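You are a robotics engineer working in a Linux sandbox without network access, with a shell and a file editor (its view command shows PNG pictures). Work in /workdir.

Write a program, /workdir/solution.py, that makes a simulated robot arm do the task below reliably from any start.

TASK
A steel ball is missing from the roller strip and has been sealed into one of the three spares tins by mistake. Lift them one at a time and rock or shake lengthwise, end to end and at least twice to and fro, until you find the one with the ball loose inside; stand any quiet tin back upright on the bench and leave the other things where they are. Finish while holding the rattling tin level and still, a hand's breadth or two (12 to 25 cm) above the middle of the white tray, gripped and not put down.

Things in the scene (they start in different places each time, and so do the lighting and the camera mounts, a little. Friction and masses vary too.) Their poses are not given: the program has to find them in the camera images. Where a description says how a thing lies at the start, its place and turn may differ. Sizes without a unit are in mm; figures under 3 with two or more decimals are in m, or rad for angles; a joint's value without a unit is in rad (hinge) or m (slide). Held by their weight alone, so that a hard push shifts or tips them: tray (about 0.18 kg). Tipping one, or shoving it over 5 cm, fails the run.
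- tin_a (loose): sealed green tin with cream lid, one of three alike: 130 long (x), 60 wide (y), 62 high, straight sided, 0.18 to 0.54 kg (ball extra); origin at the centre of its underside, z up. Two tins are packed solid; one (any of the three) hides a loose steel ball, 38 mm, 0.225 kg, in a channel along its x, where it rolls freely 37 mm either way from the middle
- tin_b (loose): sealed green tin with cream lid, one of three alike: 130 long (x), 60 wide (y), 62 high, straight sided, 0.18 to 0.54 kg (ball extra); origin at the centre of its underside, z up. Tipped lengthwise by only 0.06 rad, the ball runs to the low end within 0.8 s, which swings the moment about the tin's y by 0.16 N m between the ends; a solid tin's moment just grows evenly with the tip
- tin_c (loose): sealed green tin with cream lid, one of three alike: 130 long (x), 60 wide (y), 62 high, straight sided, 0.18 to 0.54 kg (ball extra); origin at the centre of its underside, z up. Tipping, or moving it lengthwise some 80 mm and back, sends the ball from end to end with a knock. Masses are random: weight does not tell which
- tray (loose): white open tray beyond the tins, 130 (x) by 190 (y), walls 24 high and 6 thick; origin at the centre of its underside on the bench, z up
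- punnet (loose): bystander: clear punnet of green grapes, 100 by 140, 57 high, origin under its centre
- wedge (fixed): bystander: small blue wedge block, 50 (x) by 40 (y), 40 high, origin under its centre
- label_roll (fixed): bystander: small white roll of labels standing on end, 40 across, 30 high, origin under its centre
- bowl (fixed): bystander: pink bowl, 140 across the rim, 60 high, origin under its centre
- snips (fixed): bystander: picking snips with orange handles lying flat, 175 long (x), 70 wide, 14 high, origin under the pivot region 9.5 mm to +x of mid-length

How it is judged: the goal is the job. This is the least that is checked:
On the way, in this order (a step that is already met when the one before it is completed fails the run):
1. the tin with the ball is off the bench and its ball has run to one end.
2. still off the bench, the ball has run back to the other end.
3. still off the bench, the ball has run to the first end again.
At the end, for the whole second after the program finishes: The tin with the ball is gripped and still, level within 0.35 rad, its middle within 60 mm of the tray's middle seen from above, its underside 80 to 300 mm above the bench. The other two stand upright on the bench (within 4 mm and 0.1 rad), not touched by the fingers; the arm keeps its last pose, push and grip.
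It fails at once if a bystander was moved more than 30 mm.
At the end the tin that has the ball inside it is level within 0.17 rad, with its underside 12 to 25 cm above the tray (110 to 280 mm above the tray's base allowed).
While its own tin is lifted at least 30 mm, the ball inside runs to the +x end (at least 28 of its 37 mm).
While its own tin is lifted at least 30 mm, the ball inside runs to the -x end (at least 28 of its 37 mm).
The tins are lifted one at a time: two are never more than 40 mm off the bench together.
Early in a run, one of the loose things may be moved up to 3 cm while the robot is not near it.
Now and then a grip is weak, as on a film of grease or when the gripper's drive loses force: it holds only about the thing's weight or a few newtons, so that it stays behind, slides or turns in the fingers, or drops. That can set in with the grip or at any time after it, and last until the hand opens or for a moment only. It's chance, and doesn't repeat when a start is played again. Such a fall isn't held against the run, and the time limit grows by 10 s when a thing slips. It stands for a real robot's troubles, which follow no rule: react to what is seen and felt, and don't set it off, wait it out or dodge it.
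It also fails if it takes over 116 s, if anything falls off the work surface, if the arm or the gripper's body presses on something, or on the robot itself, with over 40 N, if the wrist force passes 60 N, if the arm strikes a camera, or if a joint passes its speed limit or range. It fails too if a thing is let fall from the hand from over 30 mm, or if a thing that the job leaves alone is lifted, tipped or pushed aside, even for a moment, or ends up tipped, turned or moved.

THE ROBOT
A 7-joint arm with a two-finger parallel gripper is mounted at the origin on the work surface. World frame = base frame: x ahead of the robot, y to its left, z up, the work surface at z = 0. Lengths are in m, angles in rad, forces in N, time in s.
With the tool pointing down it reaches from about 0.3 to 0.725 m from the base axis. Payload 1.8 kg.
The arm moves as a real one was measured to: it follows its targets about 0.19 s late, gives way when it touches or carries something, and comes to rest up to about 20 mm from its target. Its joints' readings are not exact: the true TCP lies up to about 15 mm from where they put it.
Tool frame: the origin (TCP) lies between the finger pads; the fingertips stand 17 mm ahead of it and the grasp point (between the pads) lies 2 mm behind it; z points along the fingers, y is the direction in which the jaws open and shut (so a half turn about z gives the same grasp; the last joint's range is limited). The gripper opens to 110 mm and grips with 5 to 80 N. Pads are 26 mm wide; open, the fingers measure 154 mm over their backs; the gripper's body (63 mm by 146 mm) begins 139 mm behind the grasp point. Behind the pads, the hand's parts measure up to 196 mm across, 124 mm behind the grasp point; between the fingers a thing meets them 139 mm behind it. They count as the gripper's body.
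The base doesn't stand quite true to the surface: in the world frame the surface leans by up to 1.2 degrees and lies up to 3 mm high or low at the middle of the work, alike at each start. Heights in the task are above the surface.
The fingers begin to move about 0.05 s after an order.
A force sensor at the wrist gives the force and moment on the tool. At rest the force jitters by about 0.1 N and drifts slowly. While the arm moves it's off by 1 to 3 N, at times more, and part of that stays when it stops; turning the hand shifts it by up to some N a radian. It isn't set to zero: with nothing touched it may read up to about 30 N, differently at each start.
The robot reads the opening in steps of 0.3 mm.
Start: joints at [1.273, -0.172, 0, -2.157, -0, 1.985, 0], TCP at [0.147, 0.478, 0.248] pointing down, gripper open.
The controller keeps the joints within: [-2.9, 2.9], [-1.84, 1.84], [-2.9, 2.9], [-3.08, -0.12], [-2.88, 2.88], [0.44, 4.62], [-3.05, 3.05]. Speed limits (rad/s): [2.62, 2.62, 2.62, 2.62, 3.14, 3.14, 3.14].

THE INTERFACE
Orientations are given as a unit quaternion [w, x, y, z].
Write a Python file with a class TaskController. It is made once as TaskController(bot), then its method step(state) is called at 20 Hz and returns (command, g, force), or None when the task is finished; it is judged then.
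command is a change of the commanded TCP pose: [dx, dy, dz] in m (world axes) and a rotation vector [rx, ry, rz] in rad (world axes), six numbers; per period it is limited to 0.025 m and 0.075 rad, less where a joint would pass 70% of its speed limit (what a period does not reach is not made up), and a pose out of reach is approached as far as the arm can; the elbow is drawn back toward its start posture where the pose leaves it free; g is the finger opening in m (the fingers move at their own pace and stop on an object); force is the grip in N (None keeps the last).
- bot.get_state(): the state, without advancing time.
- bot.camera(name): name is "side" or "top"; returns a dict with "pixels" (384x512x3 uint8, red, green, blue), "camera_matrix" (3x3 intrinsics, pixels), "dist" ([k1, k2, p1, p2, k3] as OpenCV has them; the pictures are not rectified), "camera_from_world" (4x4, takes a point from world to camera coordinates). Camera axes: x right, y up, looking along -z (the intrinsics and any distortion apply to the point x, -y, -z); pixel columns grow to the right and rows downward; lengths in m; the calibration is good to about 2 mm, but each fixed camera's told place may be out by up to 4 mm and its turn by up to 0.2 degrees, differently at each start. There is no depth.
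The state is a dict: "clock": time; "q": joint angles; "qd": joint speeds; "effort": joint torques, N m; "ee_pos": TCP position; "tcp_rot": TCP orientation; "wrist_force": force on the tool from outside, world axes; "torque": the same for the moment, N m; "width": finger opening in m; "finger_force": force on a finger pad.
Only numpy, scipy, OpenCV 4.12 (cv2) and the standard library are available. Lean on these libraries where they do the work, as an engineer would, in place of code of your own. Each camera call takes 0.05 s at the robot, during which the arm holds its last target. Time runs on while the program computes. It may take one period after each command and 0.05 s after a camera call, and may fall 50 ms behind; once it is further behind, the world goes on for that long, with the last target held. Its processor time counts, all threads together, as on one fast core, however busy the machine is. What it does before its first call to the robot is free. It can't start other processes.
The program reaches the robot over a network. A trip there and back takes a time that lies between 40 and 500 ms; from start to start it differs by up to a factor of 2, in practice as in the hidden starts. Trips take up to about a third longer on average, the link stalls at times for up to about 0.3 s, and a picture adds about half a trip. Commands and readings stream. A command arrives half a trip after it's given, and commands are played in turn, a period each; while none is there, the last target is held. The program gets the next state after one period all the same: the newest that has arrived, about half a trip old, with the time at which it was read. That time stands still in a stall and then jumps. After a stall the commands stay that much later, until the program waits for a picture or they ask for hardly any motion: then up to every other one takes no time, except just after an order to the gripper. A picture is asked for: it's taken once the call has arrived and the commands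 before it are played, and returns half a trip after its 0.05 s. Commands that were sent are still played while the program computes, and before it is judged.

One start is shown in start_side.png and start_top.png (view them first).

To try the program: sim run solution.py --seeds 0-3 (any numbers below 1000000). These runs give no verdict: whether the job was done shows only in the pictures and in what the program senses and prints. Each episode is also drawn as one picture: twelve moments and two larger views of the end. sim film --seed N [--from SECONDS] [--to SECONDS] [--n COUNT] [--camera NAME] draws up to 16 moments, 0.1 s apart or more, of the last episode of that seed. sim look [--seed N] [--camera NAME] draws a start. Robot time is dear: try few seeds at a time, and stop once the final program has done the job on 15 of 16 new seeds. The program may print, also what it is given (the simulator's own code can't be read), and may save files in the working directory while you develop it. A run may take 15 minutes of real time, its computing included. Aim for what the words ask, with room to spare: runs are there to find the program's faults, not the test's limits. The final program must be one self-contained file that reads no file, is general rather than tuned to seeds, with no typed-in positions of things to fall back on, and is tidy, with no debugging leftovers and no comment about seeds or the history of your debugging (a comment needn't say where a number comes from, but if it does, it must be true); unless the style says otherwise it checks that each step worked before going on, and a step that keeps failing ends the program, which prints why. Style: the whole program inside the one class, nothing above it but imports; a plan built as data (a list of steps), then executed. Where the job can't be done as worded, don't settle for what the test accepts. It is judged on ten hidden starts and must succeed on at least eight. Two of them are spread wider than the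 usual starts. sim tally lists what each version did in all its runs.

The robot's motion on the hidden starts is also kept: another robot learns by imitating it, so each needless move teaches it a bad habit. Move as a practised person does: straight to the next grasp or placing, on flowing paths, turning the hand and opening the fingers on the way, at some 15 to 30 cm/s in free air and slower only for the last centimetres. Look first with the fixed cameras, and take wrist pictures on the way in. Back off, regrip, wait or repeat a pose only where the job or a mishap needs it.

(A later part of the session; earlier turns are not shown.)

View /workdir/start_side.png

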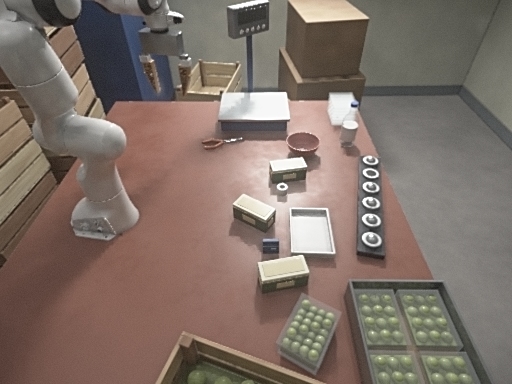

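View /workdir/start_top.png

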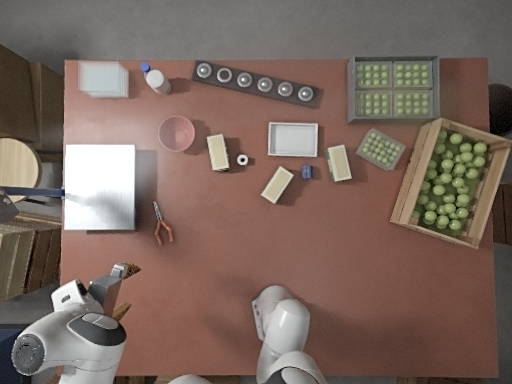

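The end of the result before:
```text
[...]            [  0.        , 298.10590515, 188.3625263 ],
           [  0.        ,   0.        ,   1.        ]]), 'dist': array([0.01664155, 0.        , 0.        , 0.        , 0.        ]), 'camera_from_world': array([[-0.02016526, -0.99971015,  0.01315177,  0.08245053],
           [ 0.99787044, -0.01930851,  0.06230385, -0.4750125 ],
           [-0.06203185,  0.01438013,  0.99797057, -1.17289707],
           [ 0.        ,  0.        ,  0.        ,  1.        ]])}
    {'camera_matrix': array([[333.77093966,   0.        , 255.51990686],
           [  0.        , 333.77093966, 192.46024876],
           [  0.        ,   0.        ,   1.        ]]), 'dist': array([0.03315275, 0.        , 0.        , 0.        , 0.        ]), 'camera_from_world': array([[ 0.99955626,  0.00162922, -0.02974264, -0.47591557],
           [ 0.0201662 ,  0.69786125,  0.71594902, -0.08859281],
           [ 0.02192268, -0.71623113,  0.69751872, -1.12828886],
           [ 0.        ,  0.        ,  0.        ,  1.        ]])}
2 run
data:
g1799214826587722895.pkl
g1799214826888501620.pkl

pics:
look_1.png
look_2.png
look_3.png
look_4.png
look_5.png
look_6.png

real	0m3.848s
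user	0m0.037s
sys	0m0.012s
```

```bash
cd /workdir; sed -i '/print/d' grab.py; sed -i 's/^        for n in(.top.,.side.):$/        for n in("top","side"): d[n]=bot.camera(n)/' grab.py; cat grab.py; sim run grab.py --seeds 2-19 | grep -c ran; python3 -c "
import cv2,numpy as np,glob,pickle
D=[pickle.load(open(f,'rb')) for f in sorted(glob.glob('data/g*'))]
print(len(D))
im=[cv2.resize(d['top']['pixels'][50:260,130:430,::-1],None,fx=1.6,fy=1.6,interpolation=cv2.INTER_CUBIC) for d in D]
cv2.imwrite('m.png',np.vstack([np.hstack(im[i:i+4]) for i in range(0,20,4)]))
"
```

View /workdir/m.png

```text
import pickle, time, os
import numpy as np
class TaskController:
    def __init__(s, bot):
        s.bot=bot
        st=bot.get_state()
        d={'state':st}
        for n in("top","side"): d[n]=bot.camera(n)
        k=len(os.listdir('data'))
        pickle.dump(d,open(f'data/g{time.time_ns()}.pkl','wb'))
    def step(s,st): return None
18
20
```

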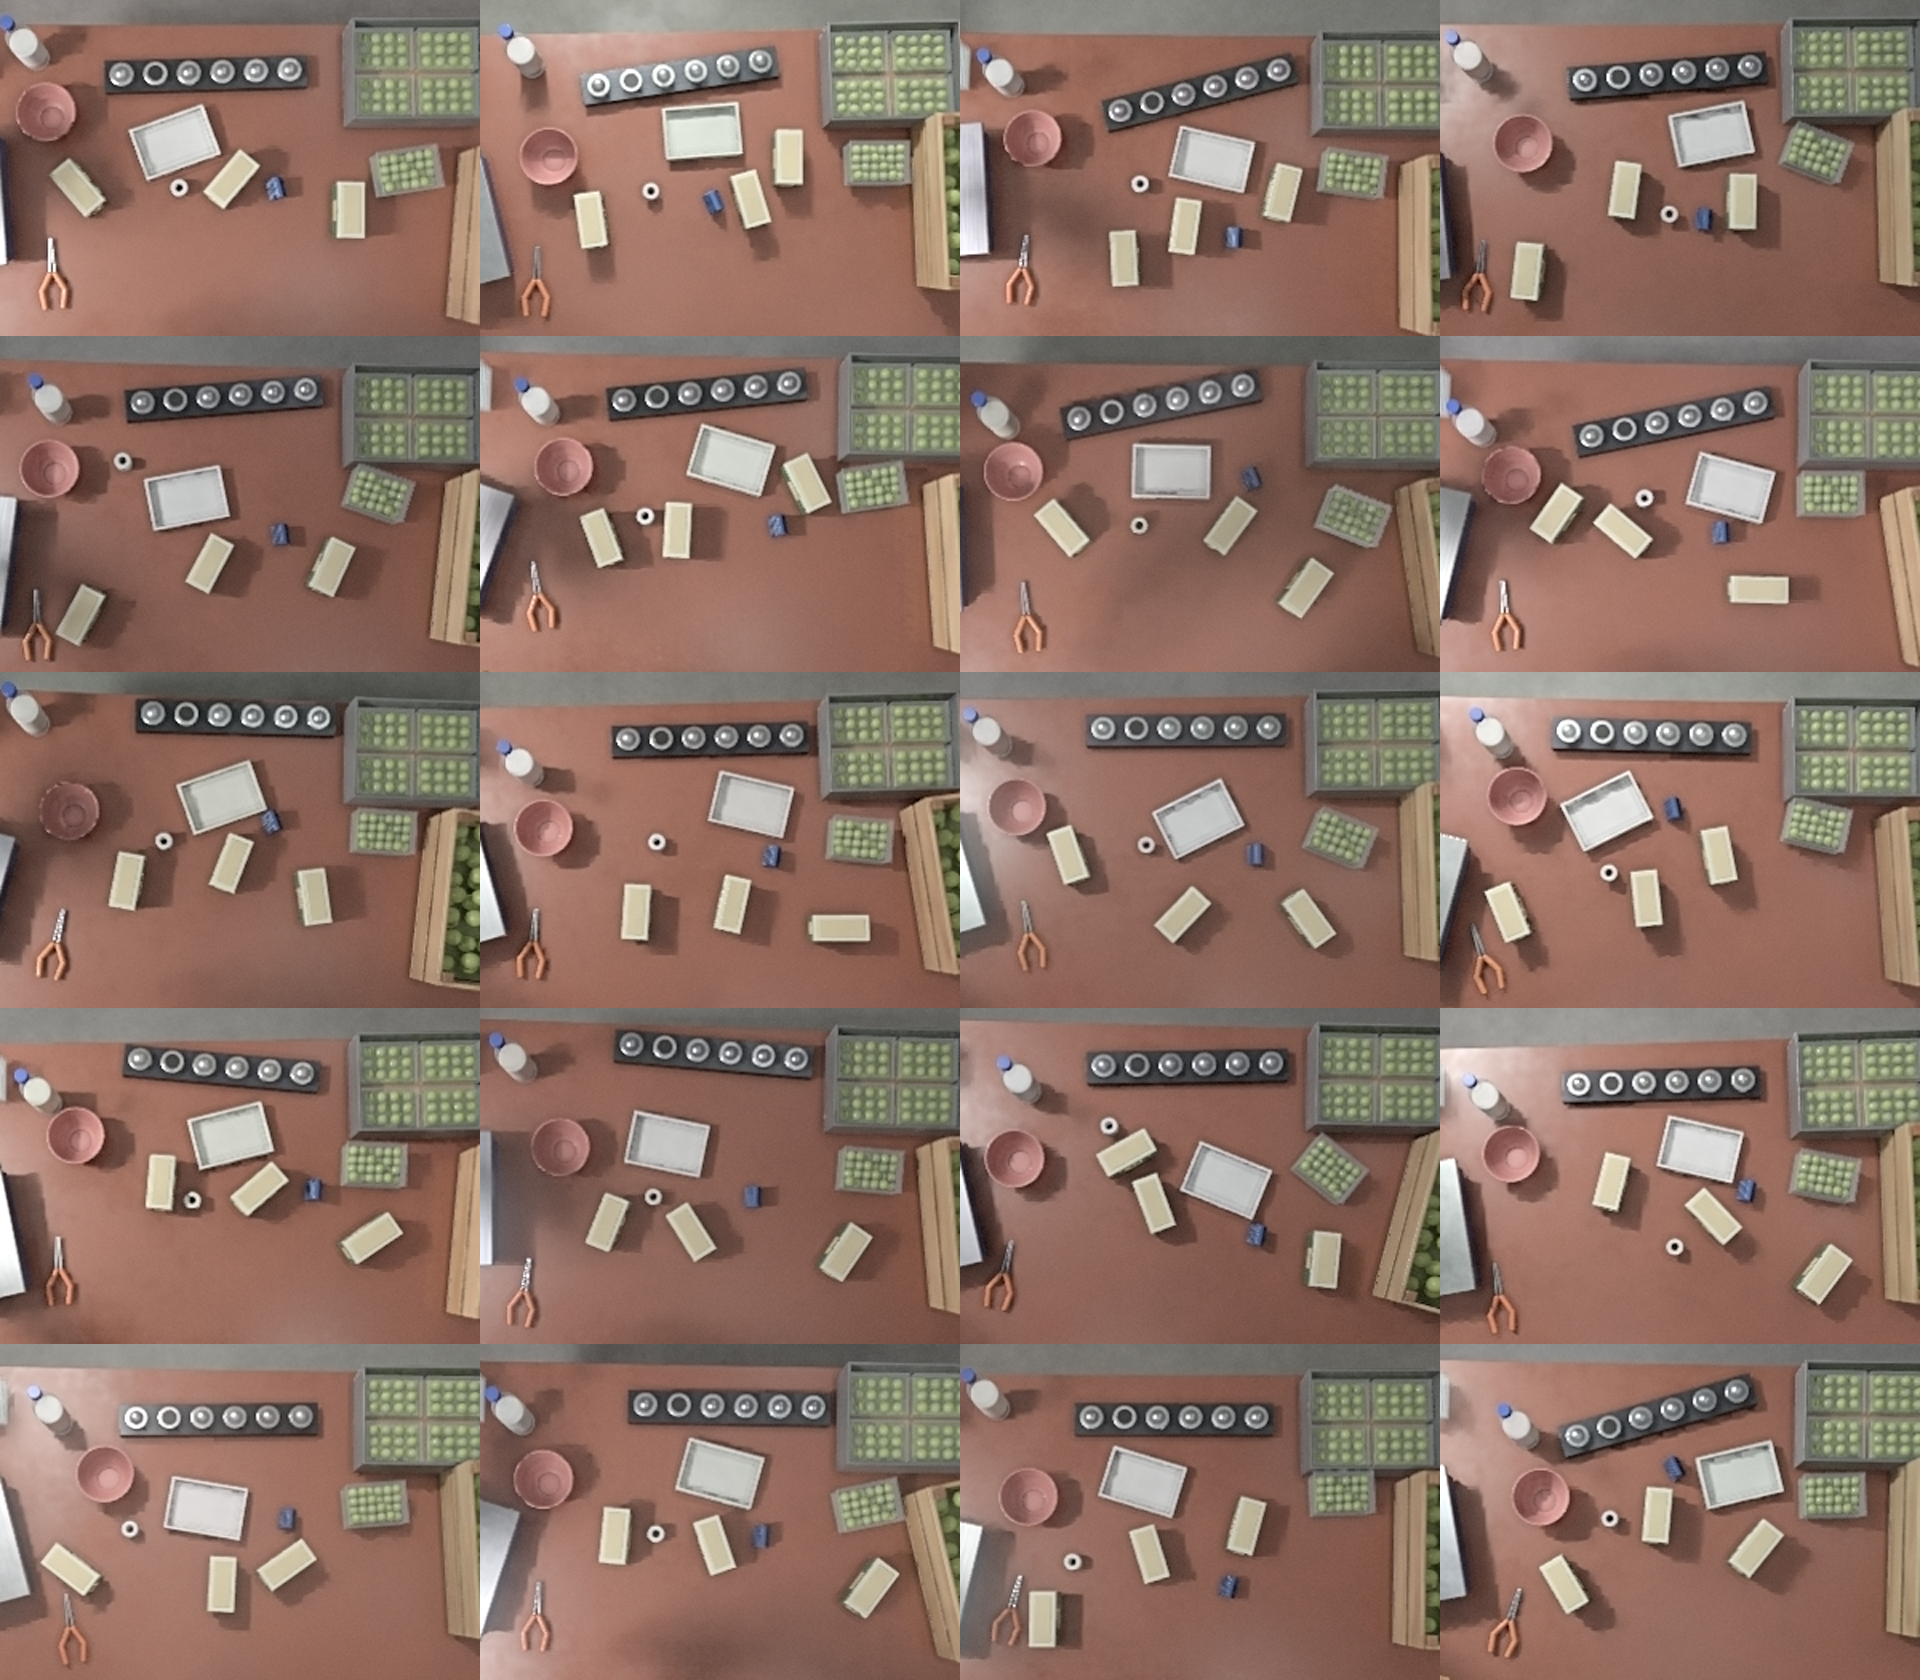

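```bash
cd /workdir; cat > util.py <<'E'
import cv2,numpy as np,glob,pickle
from scipy.spatial.transform import Rotation as Rot
def load(p='data/g*'): return [pickle.load(open(f,'rb')) for f in sorted(glob.glob(p))]
def proj(c,P):
    P=np.atleast_2d(P);T=c['camera_from_world'];X=(P@T[:3,:3].T+T[:3,3])*[1,-1,-1]
    return cv2.projectPoints(X,np.zeros(3),np.zeros(3),c['camera_matrix'],c['dist'])[0][:,0]
def crop(c,P,r=40,k=6,pts=None):
    u=np.round(proj(c,P)[0]).astype(int)
    im=cv2.copyMakeBorder(c['pixels'][...,::-1].copy(),200,200,200,200,0)[u[1]-r+200:u[1]+r+200,u[0]-r+200:u[0]+r+200]
    im=cv2.resize(im,None,fx=k,fy=k,interpolation=cv2.INTER_CUBIC)
    if pts is not None:
        for p in proj(c,pts): cv2.circle(im,tuple(np.round((p-u+r+.5)*k-.5).astype(int).tolist()),2,(0,255,0),-1)
    return im
def RR(s): return Rot.from_quat(s['tcp_rot'],scalar_first=True).as_matrix()
E
python3 -c "
from util import *
D=load();o=[]
for d in D[:8]:
  s=d['state'];R=RR(s);p=s['ee_pos']
  pts=np.array([[x,y,z] for x in(-.013,.013) for y in(-.055,.055) for z in(.017,)])@R.T+p
  o.append(np.hstack([crop(d[n],p+[0,0,.05],pts=pts) for n in('top','side')]))
cv2.imwrite('m.png',np.vstack([np.hstack(o[i:i+2]) for i in range(0,8,2)]))
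cv2.imwrite('m2.png',np.vstack([np.hstack([crop(d[n],[.52,0,.05],r=110,k=4) for n in('top','side')]) for d in (D[14],D[3])]))
"
```

View /workdir/m.png

View /workdir/m2.png

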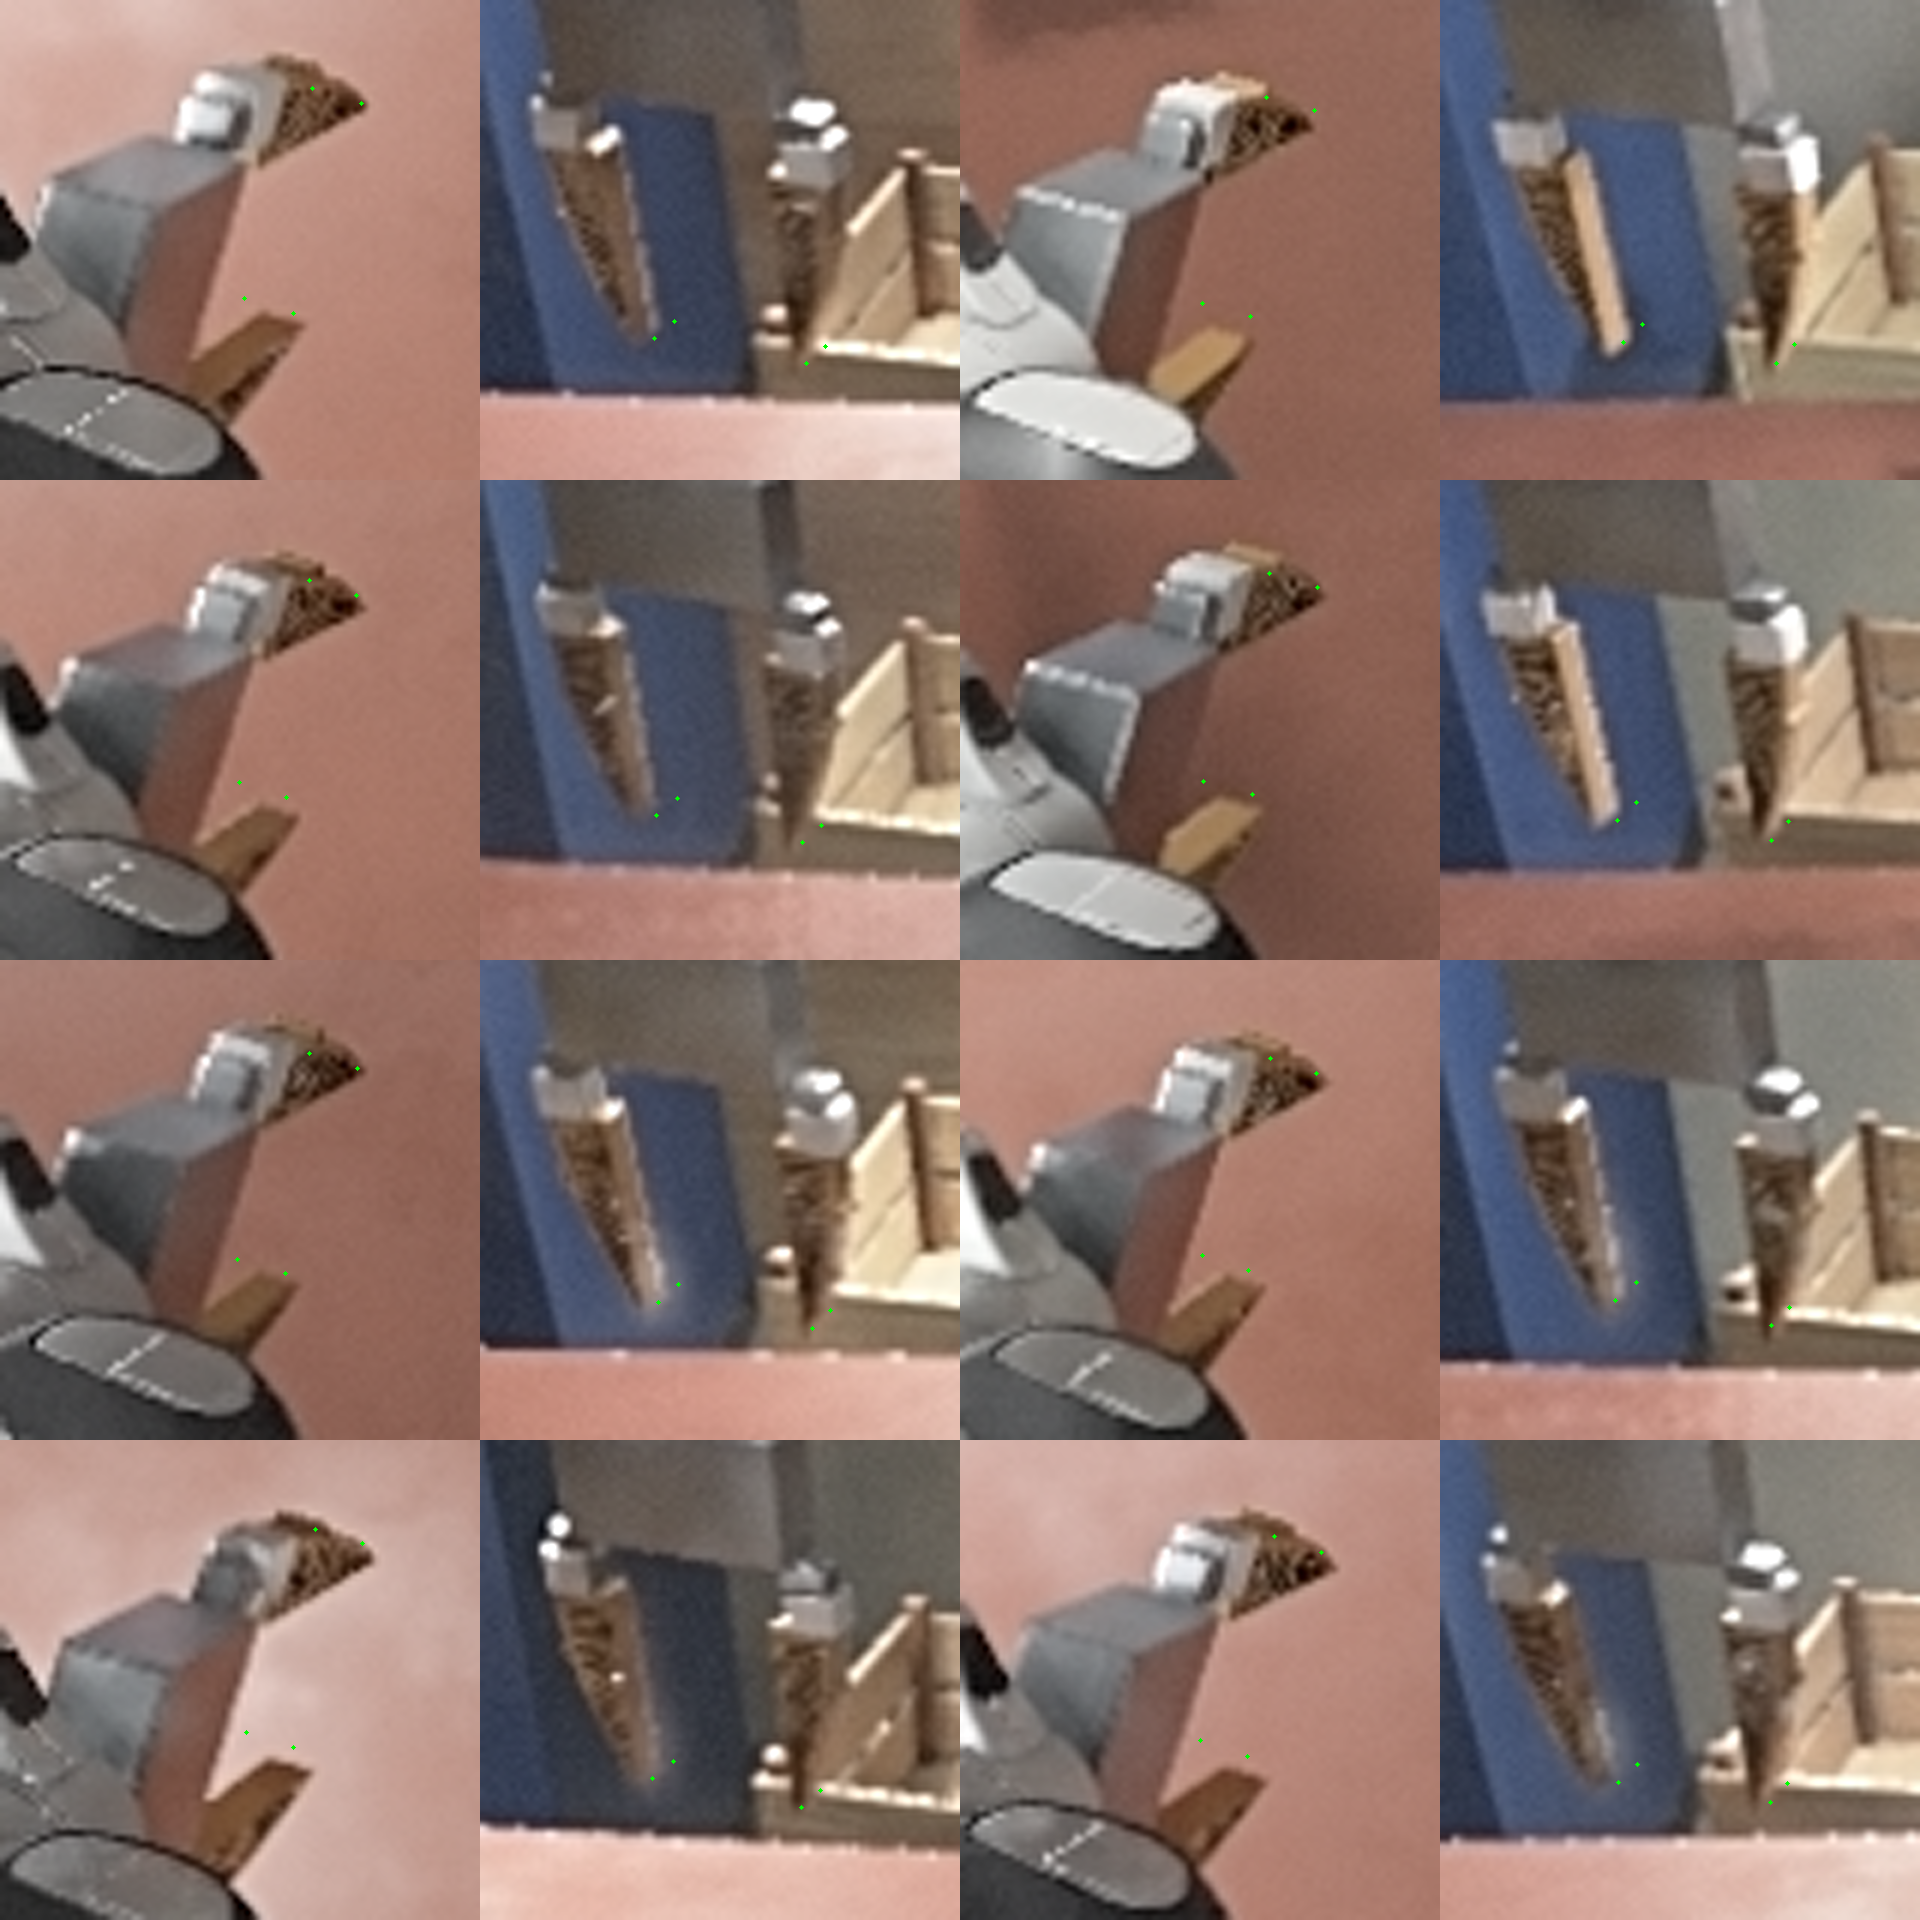

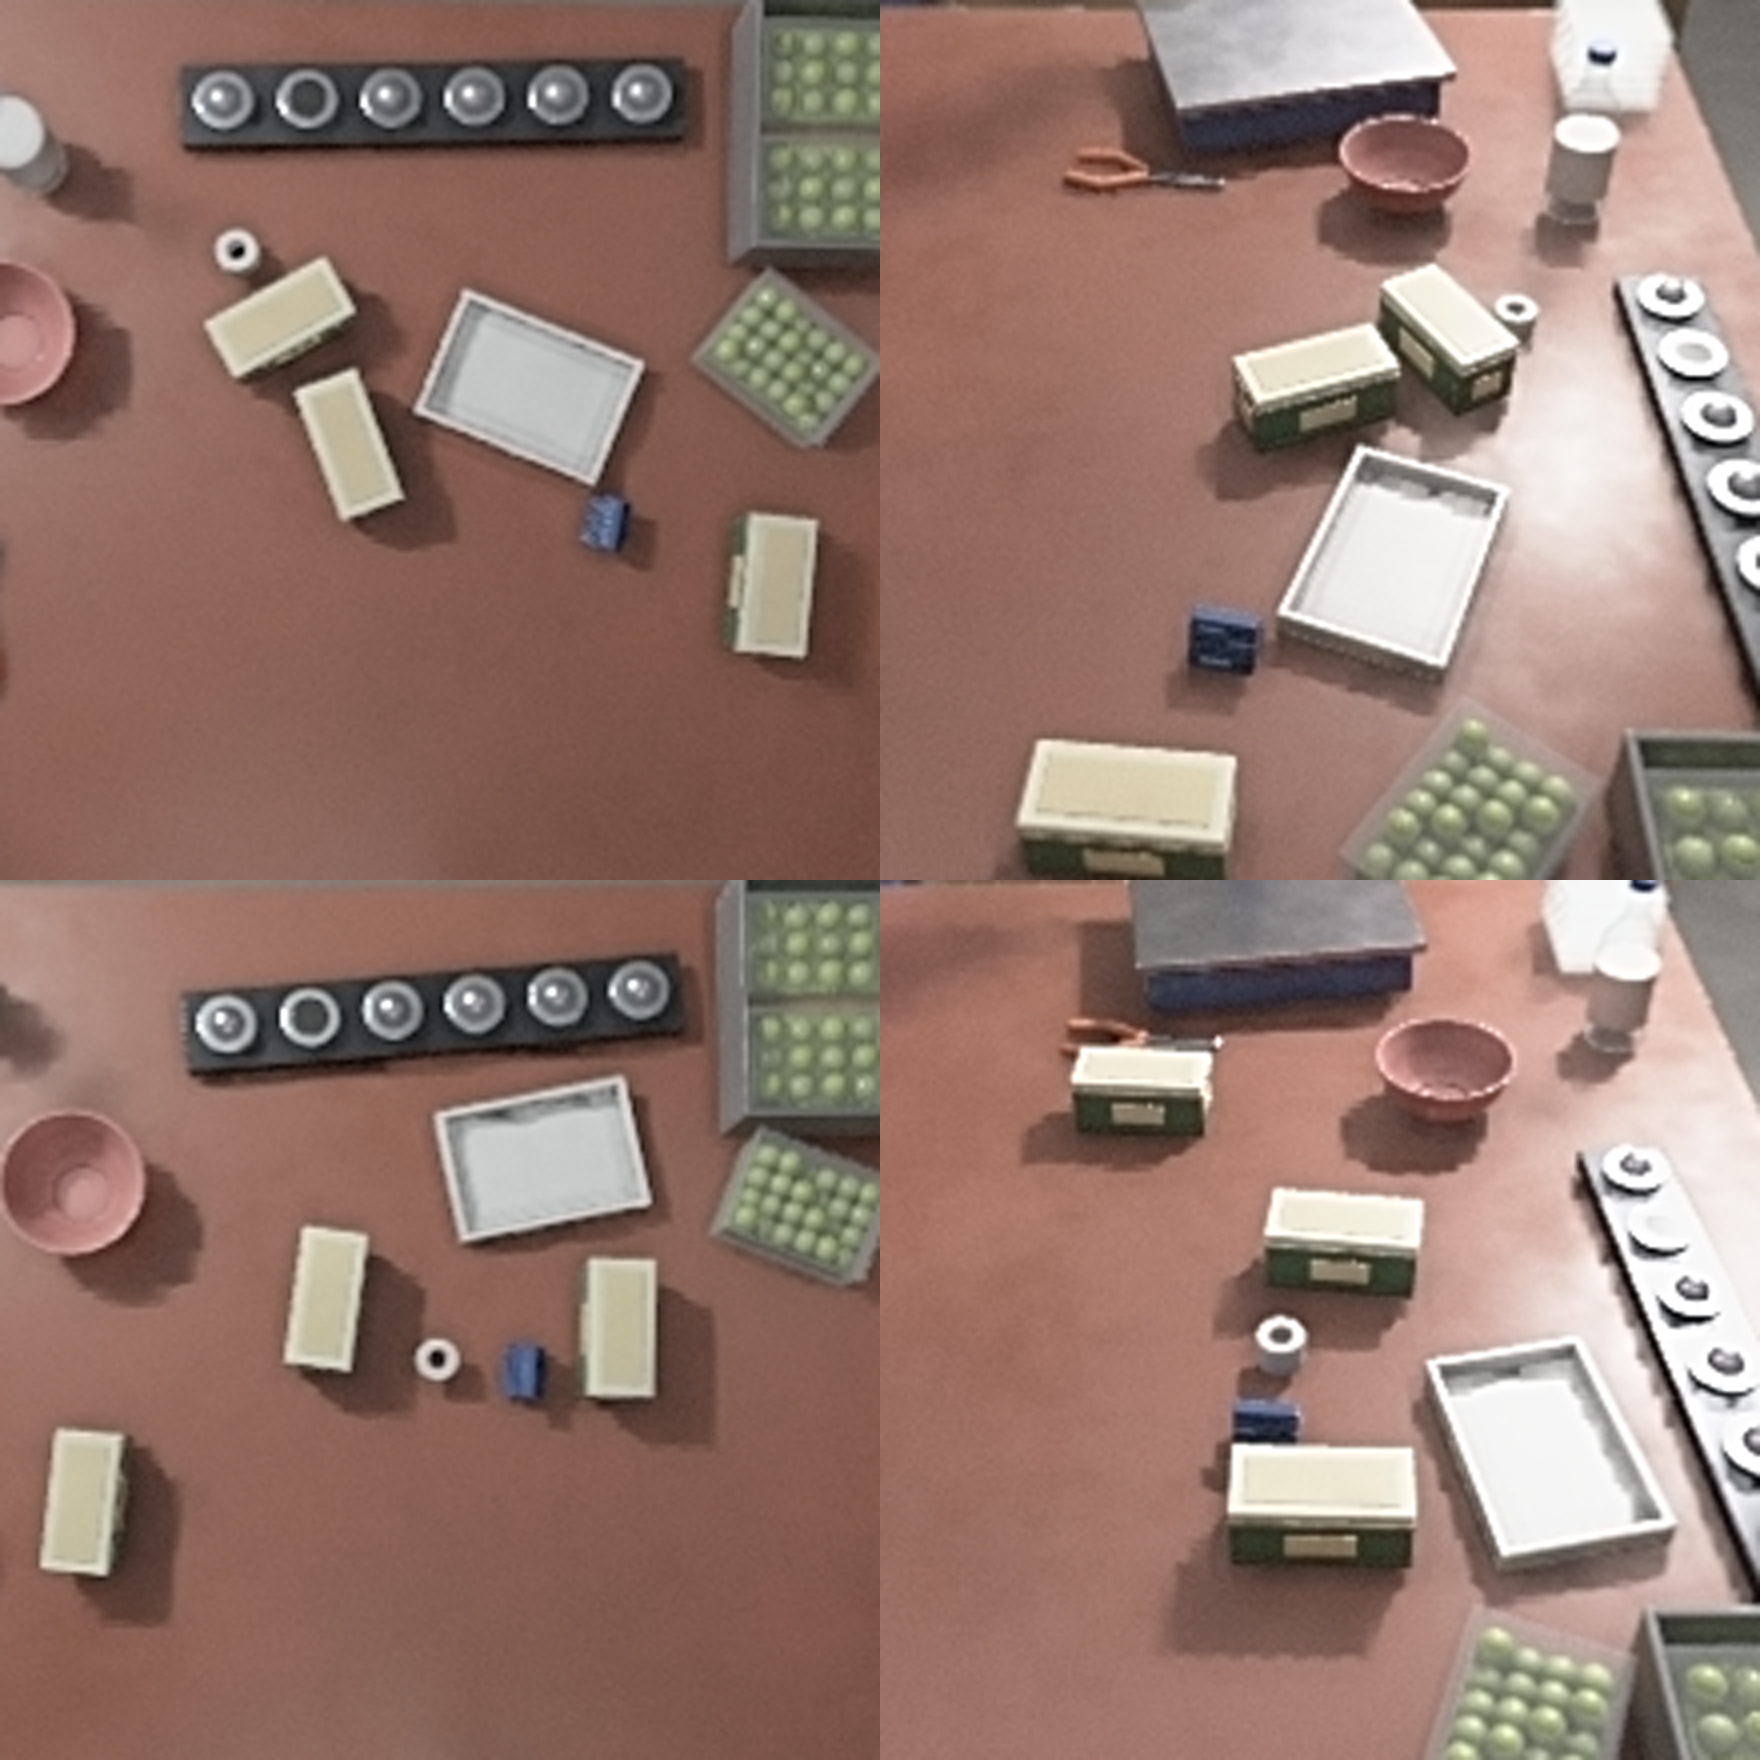

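```bash
cd /workdir; cat >> util.py <<'E'
def ortho(c,z,res=.002,x0=.2,x1=.8,y0=-.5,y1=.55):
    xs=np.arange(x1,x0,-res);ys=np.arange(y1,y0,-res)
    X,Y=np.meshgrid(xs,ys,indexing='ij')
    uv=proj(c,np.stack([X,Y,X*0+z],-1).reshape(-1,3)).reshape(*X.shape,2).astype('f4')
    return cv2.remap(c['pixels'],uv[...,0],uv[...,1],cv2.INTER_LINEAR)
E
python3 -c "
from util import *
D=load();o=[]
for i in (0,3,4,6,16):
 for n in ('top','side'):
  im=ortho(D[i][n],.062,.003).astype('f4');r,g,b=im.transpose(2,0,1);s=r+g+b+1
  f=lambda a:np.repeat(np.clip(a,0,255)[...,None],3,2)
  o.append(np.hstack([im[...,::-1],f(g),f(128+(g-b)/s*1500),f(128+(g-r)/s*1000),f(128+(2*g-r-b)/s*1000)]))
cv2.imwrite('m.png',np.vstack(o))
"
```

View /workdir/m.png

```text
[ WARN:0@0.863] global loadsave.cpp:1063 imwrite_ Unsupported depth image for selected encoder is fallbacked to CV_8U.
```

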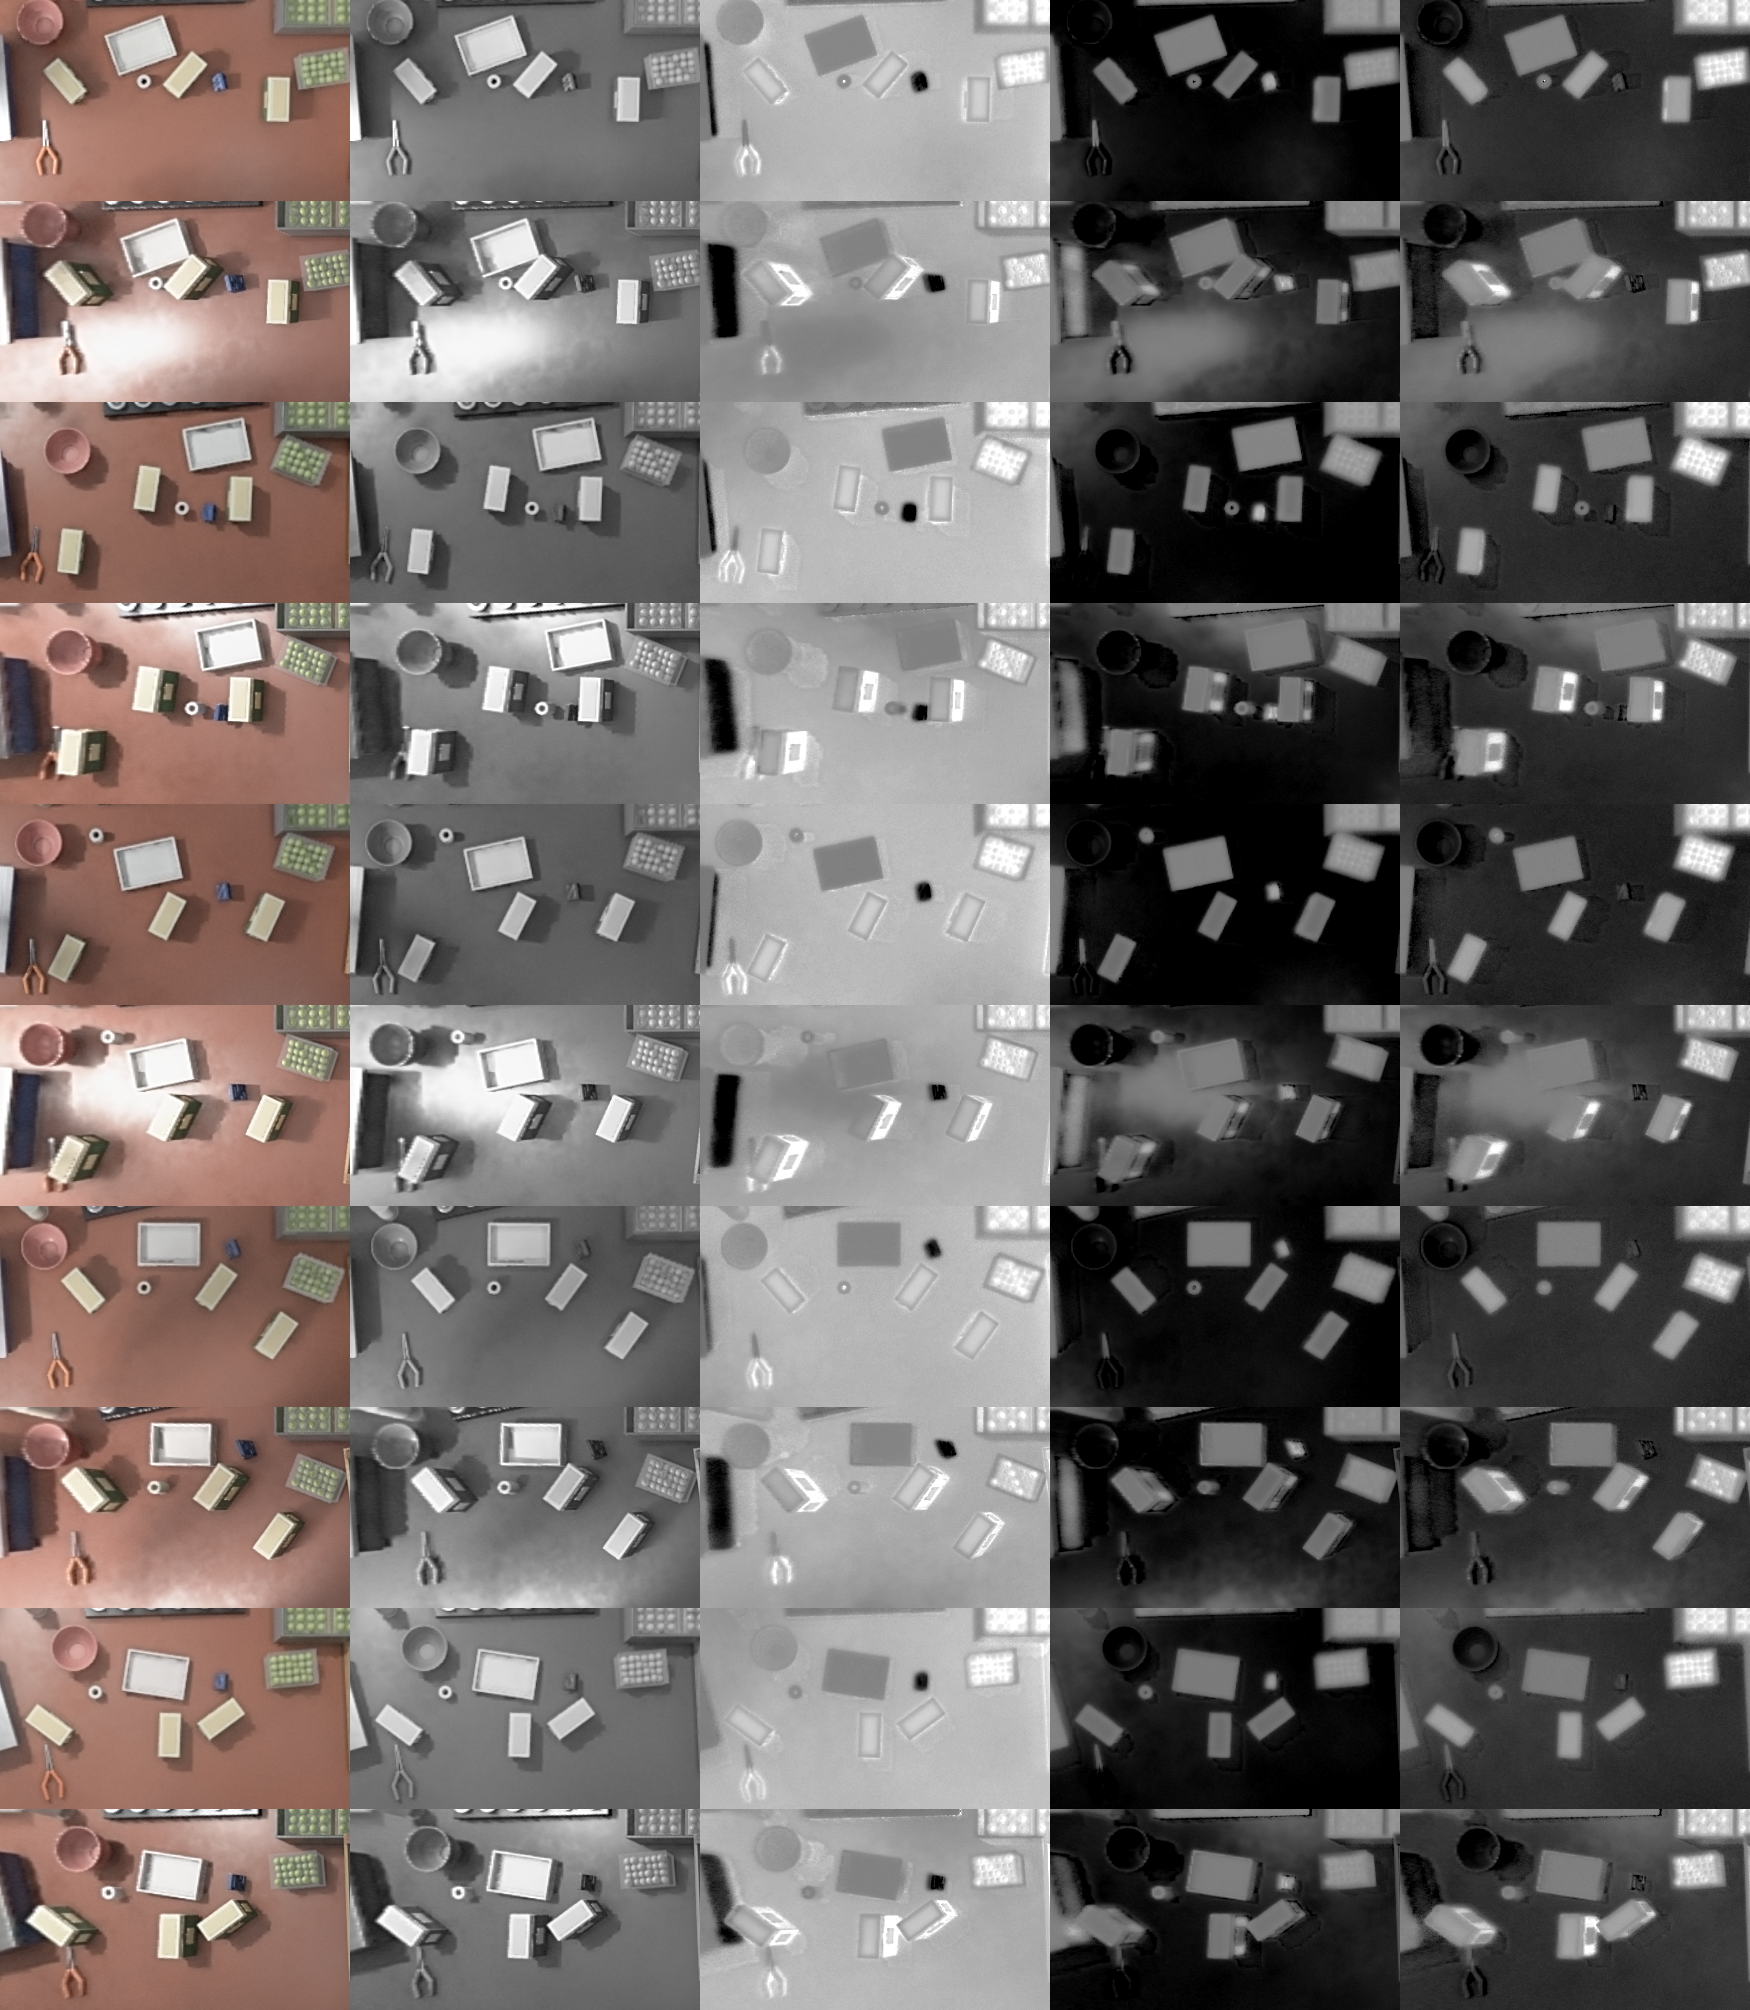

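```bash
cd /workdir; cat > v.py <<'E'
from util import *
def sample(c,P,img):
    T=c['camera_from_world'];X=(P@T[:3,:3].T+T[:3,3]);n=X[...,:2]*[1,-1]/-X[...,2:]
    n=n*(1+c['dist'][0]*(n**2).sum(-1,keepdims=True));K=c['camera_matrix']
    uv=(n*[K[0,0],K[1,1]]+K[:2,2]).astype('f4')
    return cv2.remap(img,uv[...,0],uv[...,1],cv2.INTER_CUBIC)
def blobs(c,z):
    res=.003
    im=ortho(c,z,res).astype('f4');r,g,b=im.transpose(2,0,1);s=r+g+b+1
    gr=(g-r)/s;gb=(g-b)/s
    out={}
    for k,m in dict(tin=(gr>-.04)&(gr<.005)&(gb>.02)&(g>100),tray=(gr>-.02)&(abs(gb)<.02)&(g>90)).items():
        m=cv2.morphologyEx(m.astype('u1'),cv2.MORPH_OPEN,np.ones((5,5),'u1'))
        out[k]=[]
        for ct in cv2.findContours(m,0,1)[0]:
            p=np.array([.8,.55])-ct[:,0,::-1]*res
            (x,y),(l,w),a=cv2.minAreaRect(p.astype('f4'))
            if l<w:l,w,a=w,l,a+90
            L,W=(.13,.06) if k=='tin' else (.19,.13)
            if abs(l-L)<.025 and abs(w-W)<.02: out[k].append((x,y,np.radians(a),l,w))
    return out
def refine(c,p,z,L,W,it=3):
    g=c['pixels'][...,1].astype('f4');p=np.array(p[:3],float)
    d=np.arange(-.012,.0121,.001)
    for _ in range(it):
        ex=np.array([np.cos(p[2]),np.sin(p[2]),0]);ey=np.array([-ex[1],ex[0],0]);o=np.array([p[0],p[1],z]);E=[]
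        for n,t,h,a,b in[(ex,ey,L/2,-W*.4,W*.4),(-ex,ey,L/2,-W*.4,W*.4),(ey,ex,W/2,L*.15,L*.45),(ey,ex,W/2,-L*.45,-L*.15),(-ey,ex,W/2,L*.15,L*.45),(-ey,ex,W/2,-L*.45,-L*.15)]:
            P=o+n*(h+d)[None,:,None]+t*np.linspace(a,b,12)[:,None,None]
            f=-np.gradient(sample(c,P,g).mean(0));w=np.clip(f-.5*f.max(),0,None)
            E.append((w*d).sum()/(w.sum()+1e-9))
        p[:2]+=ex[:2]*(E[0]-E[1])/2+ey[:2]*(E[2]+E[3]-E[4]-E[5])/4
        p[2]+=(E[2]-E[3]-E[4]+E[5])/2/(L*.6)
    return p,L+E[0]+E[1],W+sum(E[2:])/2
if __name__=='__main__':
    A=[]
    for i,d in enumerate(load()):
        b=blobs(d['top'],.062);t=blobs(d['top'],.024)['tray']
        print(i,len(b['tin']),[np.round(refine(d['top'],q,.024,.19,.13)[0],3) for q in t])
        for q in b['tin']:
            p,l,w=refine(d['top'],q,.062,.13,.06)
            p2,l2,w2=refine(d['side'],p,.062,.13,.06,5)
            cams=[-d[n]['camera_from_world'][:3,:3].T@d[n]['camera_from_world'][:3,3] for n in('top','side')]
            v=[(np.r_[pp[:2],.062]-cc) for pp,cc in zip((p,p2),cams)];v=[u[:2]/u[2] for u in v]
            dv=v[0]-v[1];dz=dv@(p2-p)[:2]/(dv@dv)
            print('   ',np.round(np.r_[q[3:],p,l,w,l2,w2,p2-p,dz],4))
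            if abs(l2-.13)<.006 and abs(w2-.062)<.006:A.append([p[0]-.5,p[1],1,dz])
    A=np.array(A);k=np.linalg.lstsq(A[:,:3],A[:,3])[0];print(len(A),k,np.std(A[:,:3]@k-A[:,3]))
E
python3 -c "
import numpy as np;np.set_printoptions(suppress=True,linewidth=200)
import runpy;runpy.run_path('v.py',run_name='__main__')"
```

```text
0 3 [array([0.674, 0.131, 1.918])]
    [ 0.129   0.075   0.5029 -0.284   3.1171  0.1323  0.065   0.131   0.0614 -0.0037  0.0027 -0.0135  0.0031]
    [ 0.1367  0.0666  0.5589  0.3575  0.7108  0.1311  0.0631  0.1297  0.0627 -0.0051 -0.0031 -0.0214 -0.0024]
    [ 0.1354  0.0639  0.5773 -0.0038  2.4298  0.1355  0.0631  0.1319  0.0612 -0.0034  0.0002 -0.0065  0.0003]
1 3 []
    [ 0.1333  0.0646  0.4837  0.2959  0.1355  0.131   0.0632  0.1318  0.0637  0.0045 -0.0114 -0.0209 -0.0102]
    [ 0.1327  0.0655  0.5261 -0.0875  0.2638  0.1317  0.064   0.1318  0.0651  0.0042 -0.0078 -0.0039 -0.0081]
    [ 0.132   0.069   0.627  -0.1831 -0.0371  0.133   0.0665  0.1326  0.0629  0.0042 -0.0083 -0.0129 -0.0088]
2 3 [array([ 0.641, -0.037,  1.357])]
    [ 0.1304  0.0651  0.3914  0.1746  0.071   0.1311  0.0627  0.1303  0.0607 -0.0006  0.0019 -0.0124  0.0017]
    [ 0.1315  0.0645  0.4699  0.029   3.0113  0.1315  0.0636  0.1312  0.0618  0.      0.0027 -0.0091  0.0025]
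    [ 0.1347  0.0702  0.5547 -0.2056  2.8884  0.1326  0.0656  0.1309  0.0604  0.002   0.0027  0.0108  0.0026]
3 3 [array([ 0.683, -0.105,  1.761])]
    [ 0.1316  0.0644  0.3538  0.3416  3.0299  0.1312  0.0627  0.1354  0.0621 -0.0004  0.0015 -0.022   0.0013]
    [ 0.129   0.069   0.5109 -0.171  -0.0343  0.1315  0.0652  0.1327  0.0624  0.0015  0.0037 -0.0374  0.0036]
    [ 0.1328  0.0641  0.5423  0.1104  2.993   0.1313  0.0634  0.1333  0.0623  0.0009  0.0029 -0.0046  0.0026]
4 3 [array([0.629, 0.108, 1.784])]
    [ 0.1315  0.0631  0.3386  0.3532  2.6811  0.1306  0.0623  0.1354  0.0602 -0.     -0.0009  0.015  -0.0008]
    [ 0.1341  0.0725  0.4622 -0.2465  2.713   0.1328  0.066   0.1321  0.0615 -0.0016  0.0066  0.0021  0.0071]
    [ 0.1315  0.0631  0.4652  0.0497  2.6663  0.1322  0.0636  0.1328  0.0629 -0.0017  0.0035 -0.0074  0.0035]
5 3 [array([ 0.704, -0.022,  1.307])]
    [ 0.1331  0.0669  0.5008  0.2878  0.3843  0.1314  0.0629  0.1312  0.0647  0.0009 -0.0044 -0.0184 -0.0038]
    [0.132  0.063  0.524  0.1062 3.1161 0.1322 0.0637 0.13   0.0649 0.0009 0.001  0.0117 0.0009]
    [ 0.1328  0.0751  0.6443 -0.2037  0.4736  0.1322  0.0659  0.1309  0.0615  0.0007  0.0039 -0.0126  0.004 ]
6 3 [array([0.695, 0.044, 1.568])]
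    [ 0.1364  0.0694  0.4119 -0.2788  2.5259  0.1357  0.0641  0.1318  0.0608  0.002   0.01   -0.0052  0.0102]
    [ 0.1324  0.0638  0.5484  0.3024  0.7201  0.1318  0.0622  0.1347  0.0627  0.0026  0.0008 -0.0183  0.0006]
    [ 0.1373  0.0637  0.5587 -0.0975  2.5147  0.1335  0.0623  0.131   0.0633  0.0021  0.0063 -0.0071  0.0061]
7 3 [array([ 0.652, -0.122,  1.335])]
    [ 0.138   0.06    0.4042 -0.1862  1.5799  0.1389  0.0621  0.1303  0.0614 -0.0014  0.0063  0.0011  0.0064]
    [ 0.1351  0.0634  0.5334  0.1366  0.8971  0.133   0.063   0.1312  0.0626 -0.001   0.004  -0.0112  0.0037]
    [ 0.1328  0.071   0.5718  0.2957  2.5747  0.1319  0.0626  0.1325  0.062  -0.0012  0.0012 -0.0056  0.0011]
8 3 [array([0.715, 0.017, 1.937])]
    [ 0.1311  0.0734  0.4733 -0.2088  0.1493  0.1318  0.0659  0.1313  0.0614 -0.0012  0.001  -0.0046  0.0012]
    [ 0.1316  0.0648  0.4993  0.2406  2.986   0.1313  0.063   0.13    0.0621 -0.0008 -0.0051 -0.0013 -0.0045]
    [ 0.1351  0.0638  0.5484 -0.0069  2.7911  0.1337  0.0634  0.132   0.0612 -0.0003 -0.0014 -0.0019 -0.0013]
9 3 [array([ 0.705, -0.107,  1.316])]
    [ 0.141   0.06    0.39   -0.3036  1.5441  0.1413  0.0618  0.1316  0.0626 -0.0072  0.0027  0.0036  0.0041]
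    [ 0.1298  0.0635  0.4413  0.1837  3.0536  0.1311  0.063   0.133   0.0617 -0.0082  0.0019 -0.004   0.0025]
    [ 0.1302  0.0655  0.454  -0.0475  2.8925  0.1315  0.065   0.133   0.0615 -0.008   0.0029 -0.0003  0.0038]
10 3 [array([ 0.66 , -0.014,  2.025])]
    [ 0.1377  0.0702  0.4107 -0.2737  0.6058  0.1354  0.0636  0.1318  0.0615 -0.0065  0.0066 -0.007   0.0076]
    [ 0.1315  0.0636  0.4231  0.0287  2.3653  0.1327  0.0636  0.1324  0.0611 -0.0054  0.0046  0.0015  0.0047]
    [ 0.1362  0.066   0.5686  0.3026  0.3276  0.1316  0.0627  0.1314  0.0624 -0.005  -0.0007 -0.0217 -0.0005]
11 3 [array([0.681, 0.156, 2.046])]
    [ 0.1337  0.066   0.4306  0.3847  0.4047  0.1311  0.0632  0.1326  0.0643 -0.0076 -0.     -0.0196  0.0005]
    [ 0.1319  0.0641  0.4655  0.0586  0.1103  0.1315  0.0639  0.1315  0.0617 -0.0052  0.0034 -0.0091  0.0036]
    [ 0.1324  0.0688  0.5696 -0.1146  0.188   0.1314  0.0655  0.1318  0.0617 -0.0035  0.0034  0.0036  0.0035]
12 3 [array([0.714, 0.015, 1.812])]
    [ 0.1423  0.0666  0.4524 -0.3207  2.1447  0.1374  0.0648  0.1321  0.0614  0.0038  0.0057  0.0108  0.0057]
    [ 0.1362  0.0635  0.5731 -0.0517  2.2761  0.1361  0.0628  0.1323  0.0612  0.006   0.0044  0.0046  0.0041]
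    [0.1308 0.0639 0.5921 0.1865 3.0598 0.1308 0.0633 0.1324 0.068  0.007  0.0046 0.0326 0.0039]
13 3 [array([0.667, 0.105, 1.398])]
    [ 0.1356  0.0749  0.4092 -0.3352  2.5638  0.1351  0.065   0.1325  0.0612 -0.001   0.0101 -0.0017  0.0114]
    [ 0.1315  0.0624  0.4491  0.0413  0.5875  0.1319  0.063   0.1318  0.0625 -0.002   0.0107 -0.0099  0.0104]
    [ 0.1319  0.0665  0.4675  0.2428  2.7894  0.1312  0.0625  0.1329  0.0642 -0.0024  0.0092 -0.0035  0.0084]
14 3 [array([ 0.58 , -0.087,  1.207])]
    [ 0.1308  0.0767  0.3909 -0.3225  3.06    0.132   0.066   0.1329  0.0613  0.0009  0.0016 -0.0068  0.0016]
    [ 0.1343  0.0635  0.5161  0.0897  0.3778  0.1322  0.0638  0.1312  0.0614  0.0013 -0.0042 -0.0183 -0.0039]
    [ 0.1327  0.0695  0.6354  0.1579  2.1044  0.1328  0.0615  0.131   0.0612  0.0009 -0.007   0.0052 -0.0063]
15 3 [array([ 0.686, -0.065,  1.323])]
    [ 0.1349  0.074   0.3715 -0.3463  2.4622  0.1321  0.0651  0.1343  0.0613  0.0015  0.0061  0.0055  0.0061]
    [ 0.1328  0.0643  0.5137 -0.088   0.7264  0.1334  0.0641  0.1308  0.0621  0.0024  0.004   0.007   0.0036]
    [0.1347 0.0651 0.6035 0.1547 2.8783 0.131  0.0628 0.1319 0.0609 0.0017 0.0011 0.0046 0.0009]
16 3 [array([0.609, 0.084, 1.419])]
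    [ 0.132   0.063   0.4202  0.0422  3.1066  0.1319  0.064   0.1326  0.0614 -0.0002  0.0021 -0.0128  0.002 ]
    [ 0.1364  0.0646  0.4501  0.4056  0.9373  0.1313  0.0624  0.1306  0.0694  0.0028 -0.0067  0.0168 -0.0058]
    [ 0.1345  0.0635  0.4695 -0.1121  2.2017  0.1335  0.0625  0.1315  0.0605 -0.0013  0.0029  0.0003  0.003 ]
17 3 [array([0.691, 0.007, 1.324])]
    [ 0.1374  0.0739  0.419  -0.3548  2.5184  0.1333  0.0645  0.1326  0.0613  0.0023  0.0014 -0.0059  0.0012]
    [ 0.1313  0.0647  0.5136  0.0195  0.3385  0.1315  0.0643  0.1321  0.0625  0.0027 -0.0019 -0.0091 -0.0018]
    [ 0.1309  0.0649  0.5307  0.2556  3.0664  0.1318  0.0629  0.1311  0.0622  0.0029 -0.0055 -0.0033 -0.0047]
18 3 [array([0.693, 0.114, 1.28 ])]
    [ 0.129   0.066   0.3563  0.3481  3.1492  0.1298  0.0629  0.1335  0.0626 -0.0008 -0.0018 -0.0174 -0.0014]
    [ 0.1315  0.0632  0.5115  0.0963  0.303   0.1309  0.0631  0.1305  0.0616 -0.0015 -0.0009 -0.0135 -0.0007]
    [ 0.1337  0.0667  0.5801 -0.136   2.8696  0.1315  0.0653  0.1307  0.061  -0.0013 -0.0011 -0.0063 -0.001 ]
19 3 [array([ 0.687, -0.148,  1.829])]
    [ 0.133   0.0654  0.4056  0.2731  0.5607  0.1309  0.0624  0.1309  0.0624 -0.0013  0.0078 -0.0134  0.007 ]
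    [ 0.1355  0.0678  0.5039 -0.1843  2.4801  0.1325  0.0651  0.1323  0.0609 -0.0011  0.0069  0.0058  0.0073]
    [ 0.1317  0.0641  0.5776  0.0539  3.0801  0.1312  0.0635  0.1319  0.062  -0.0002  0.0069 -0.0133  0.0066]
59 [-0.01787603 -0.00800702  0.00192594] 0.0038837224349927727
```

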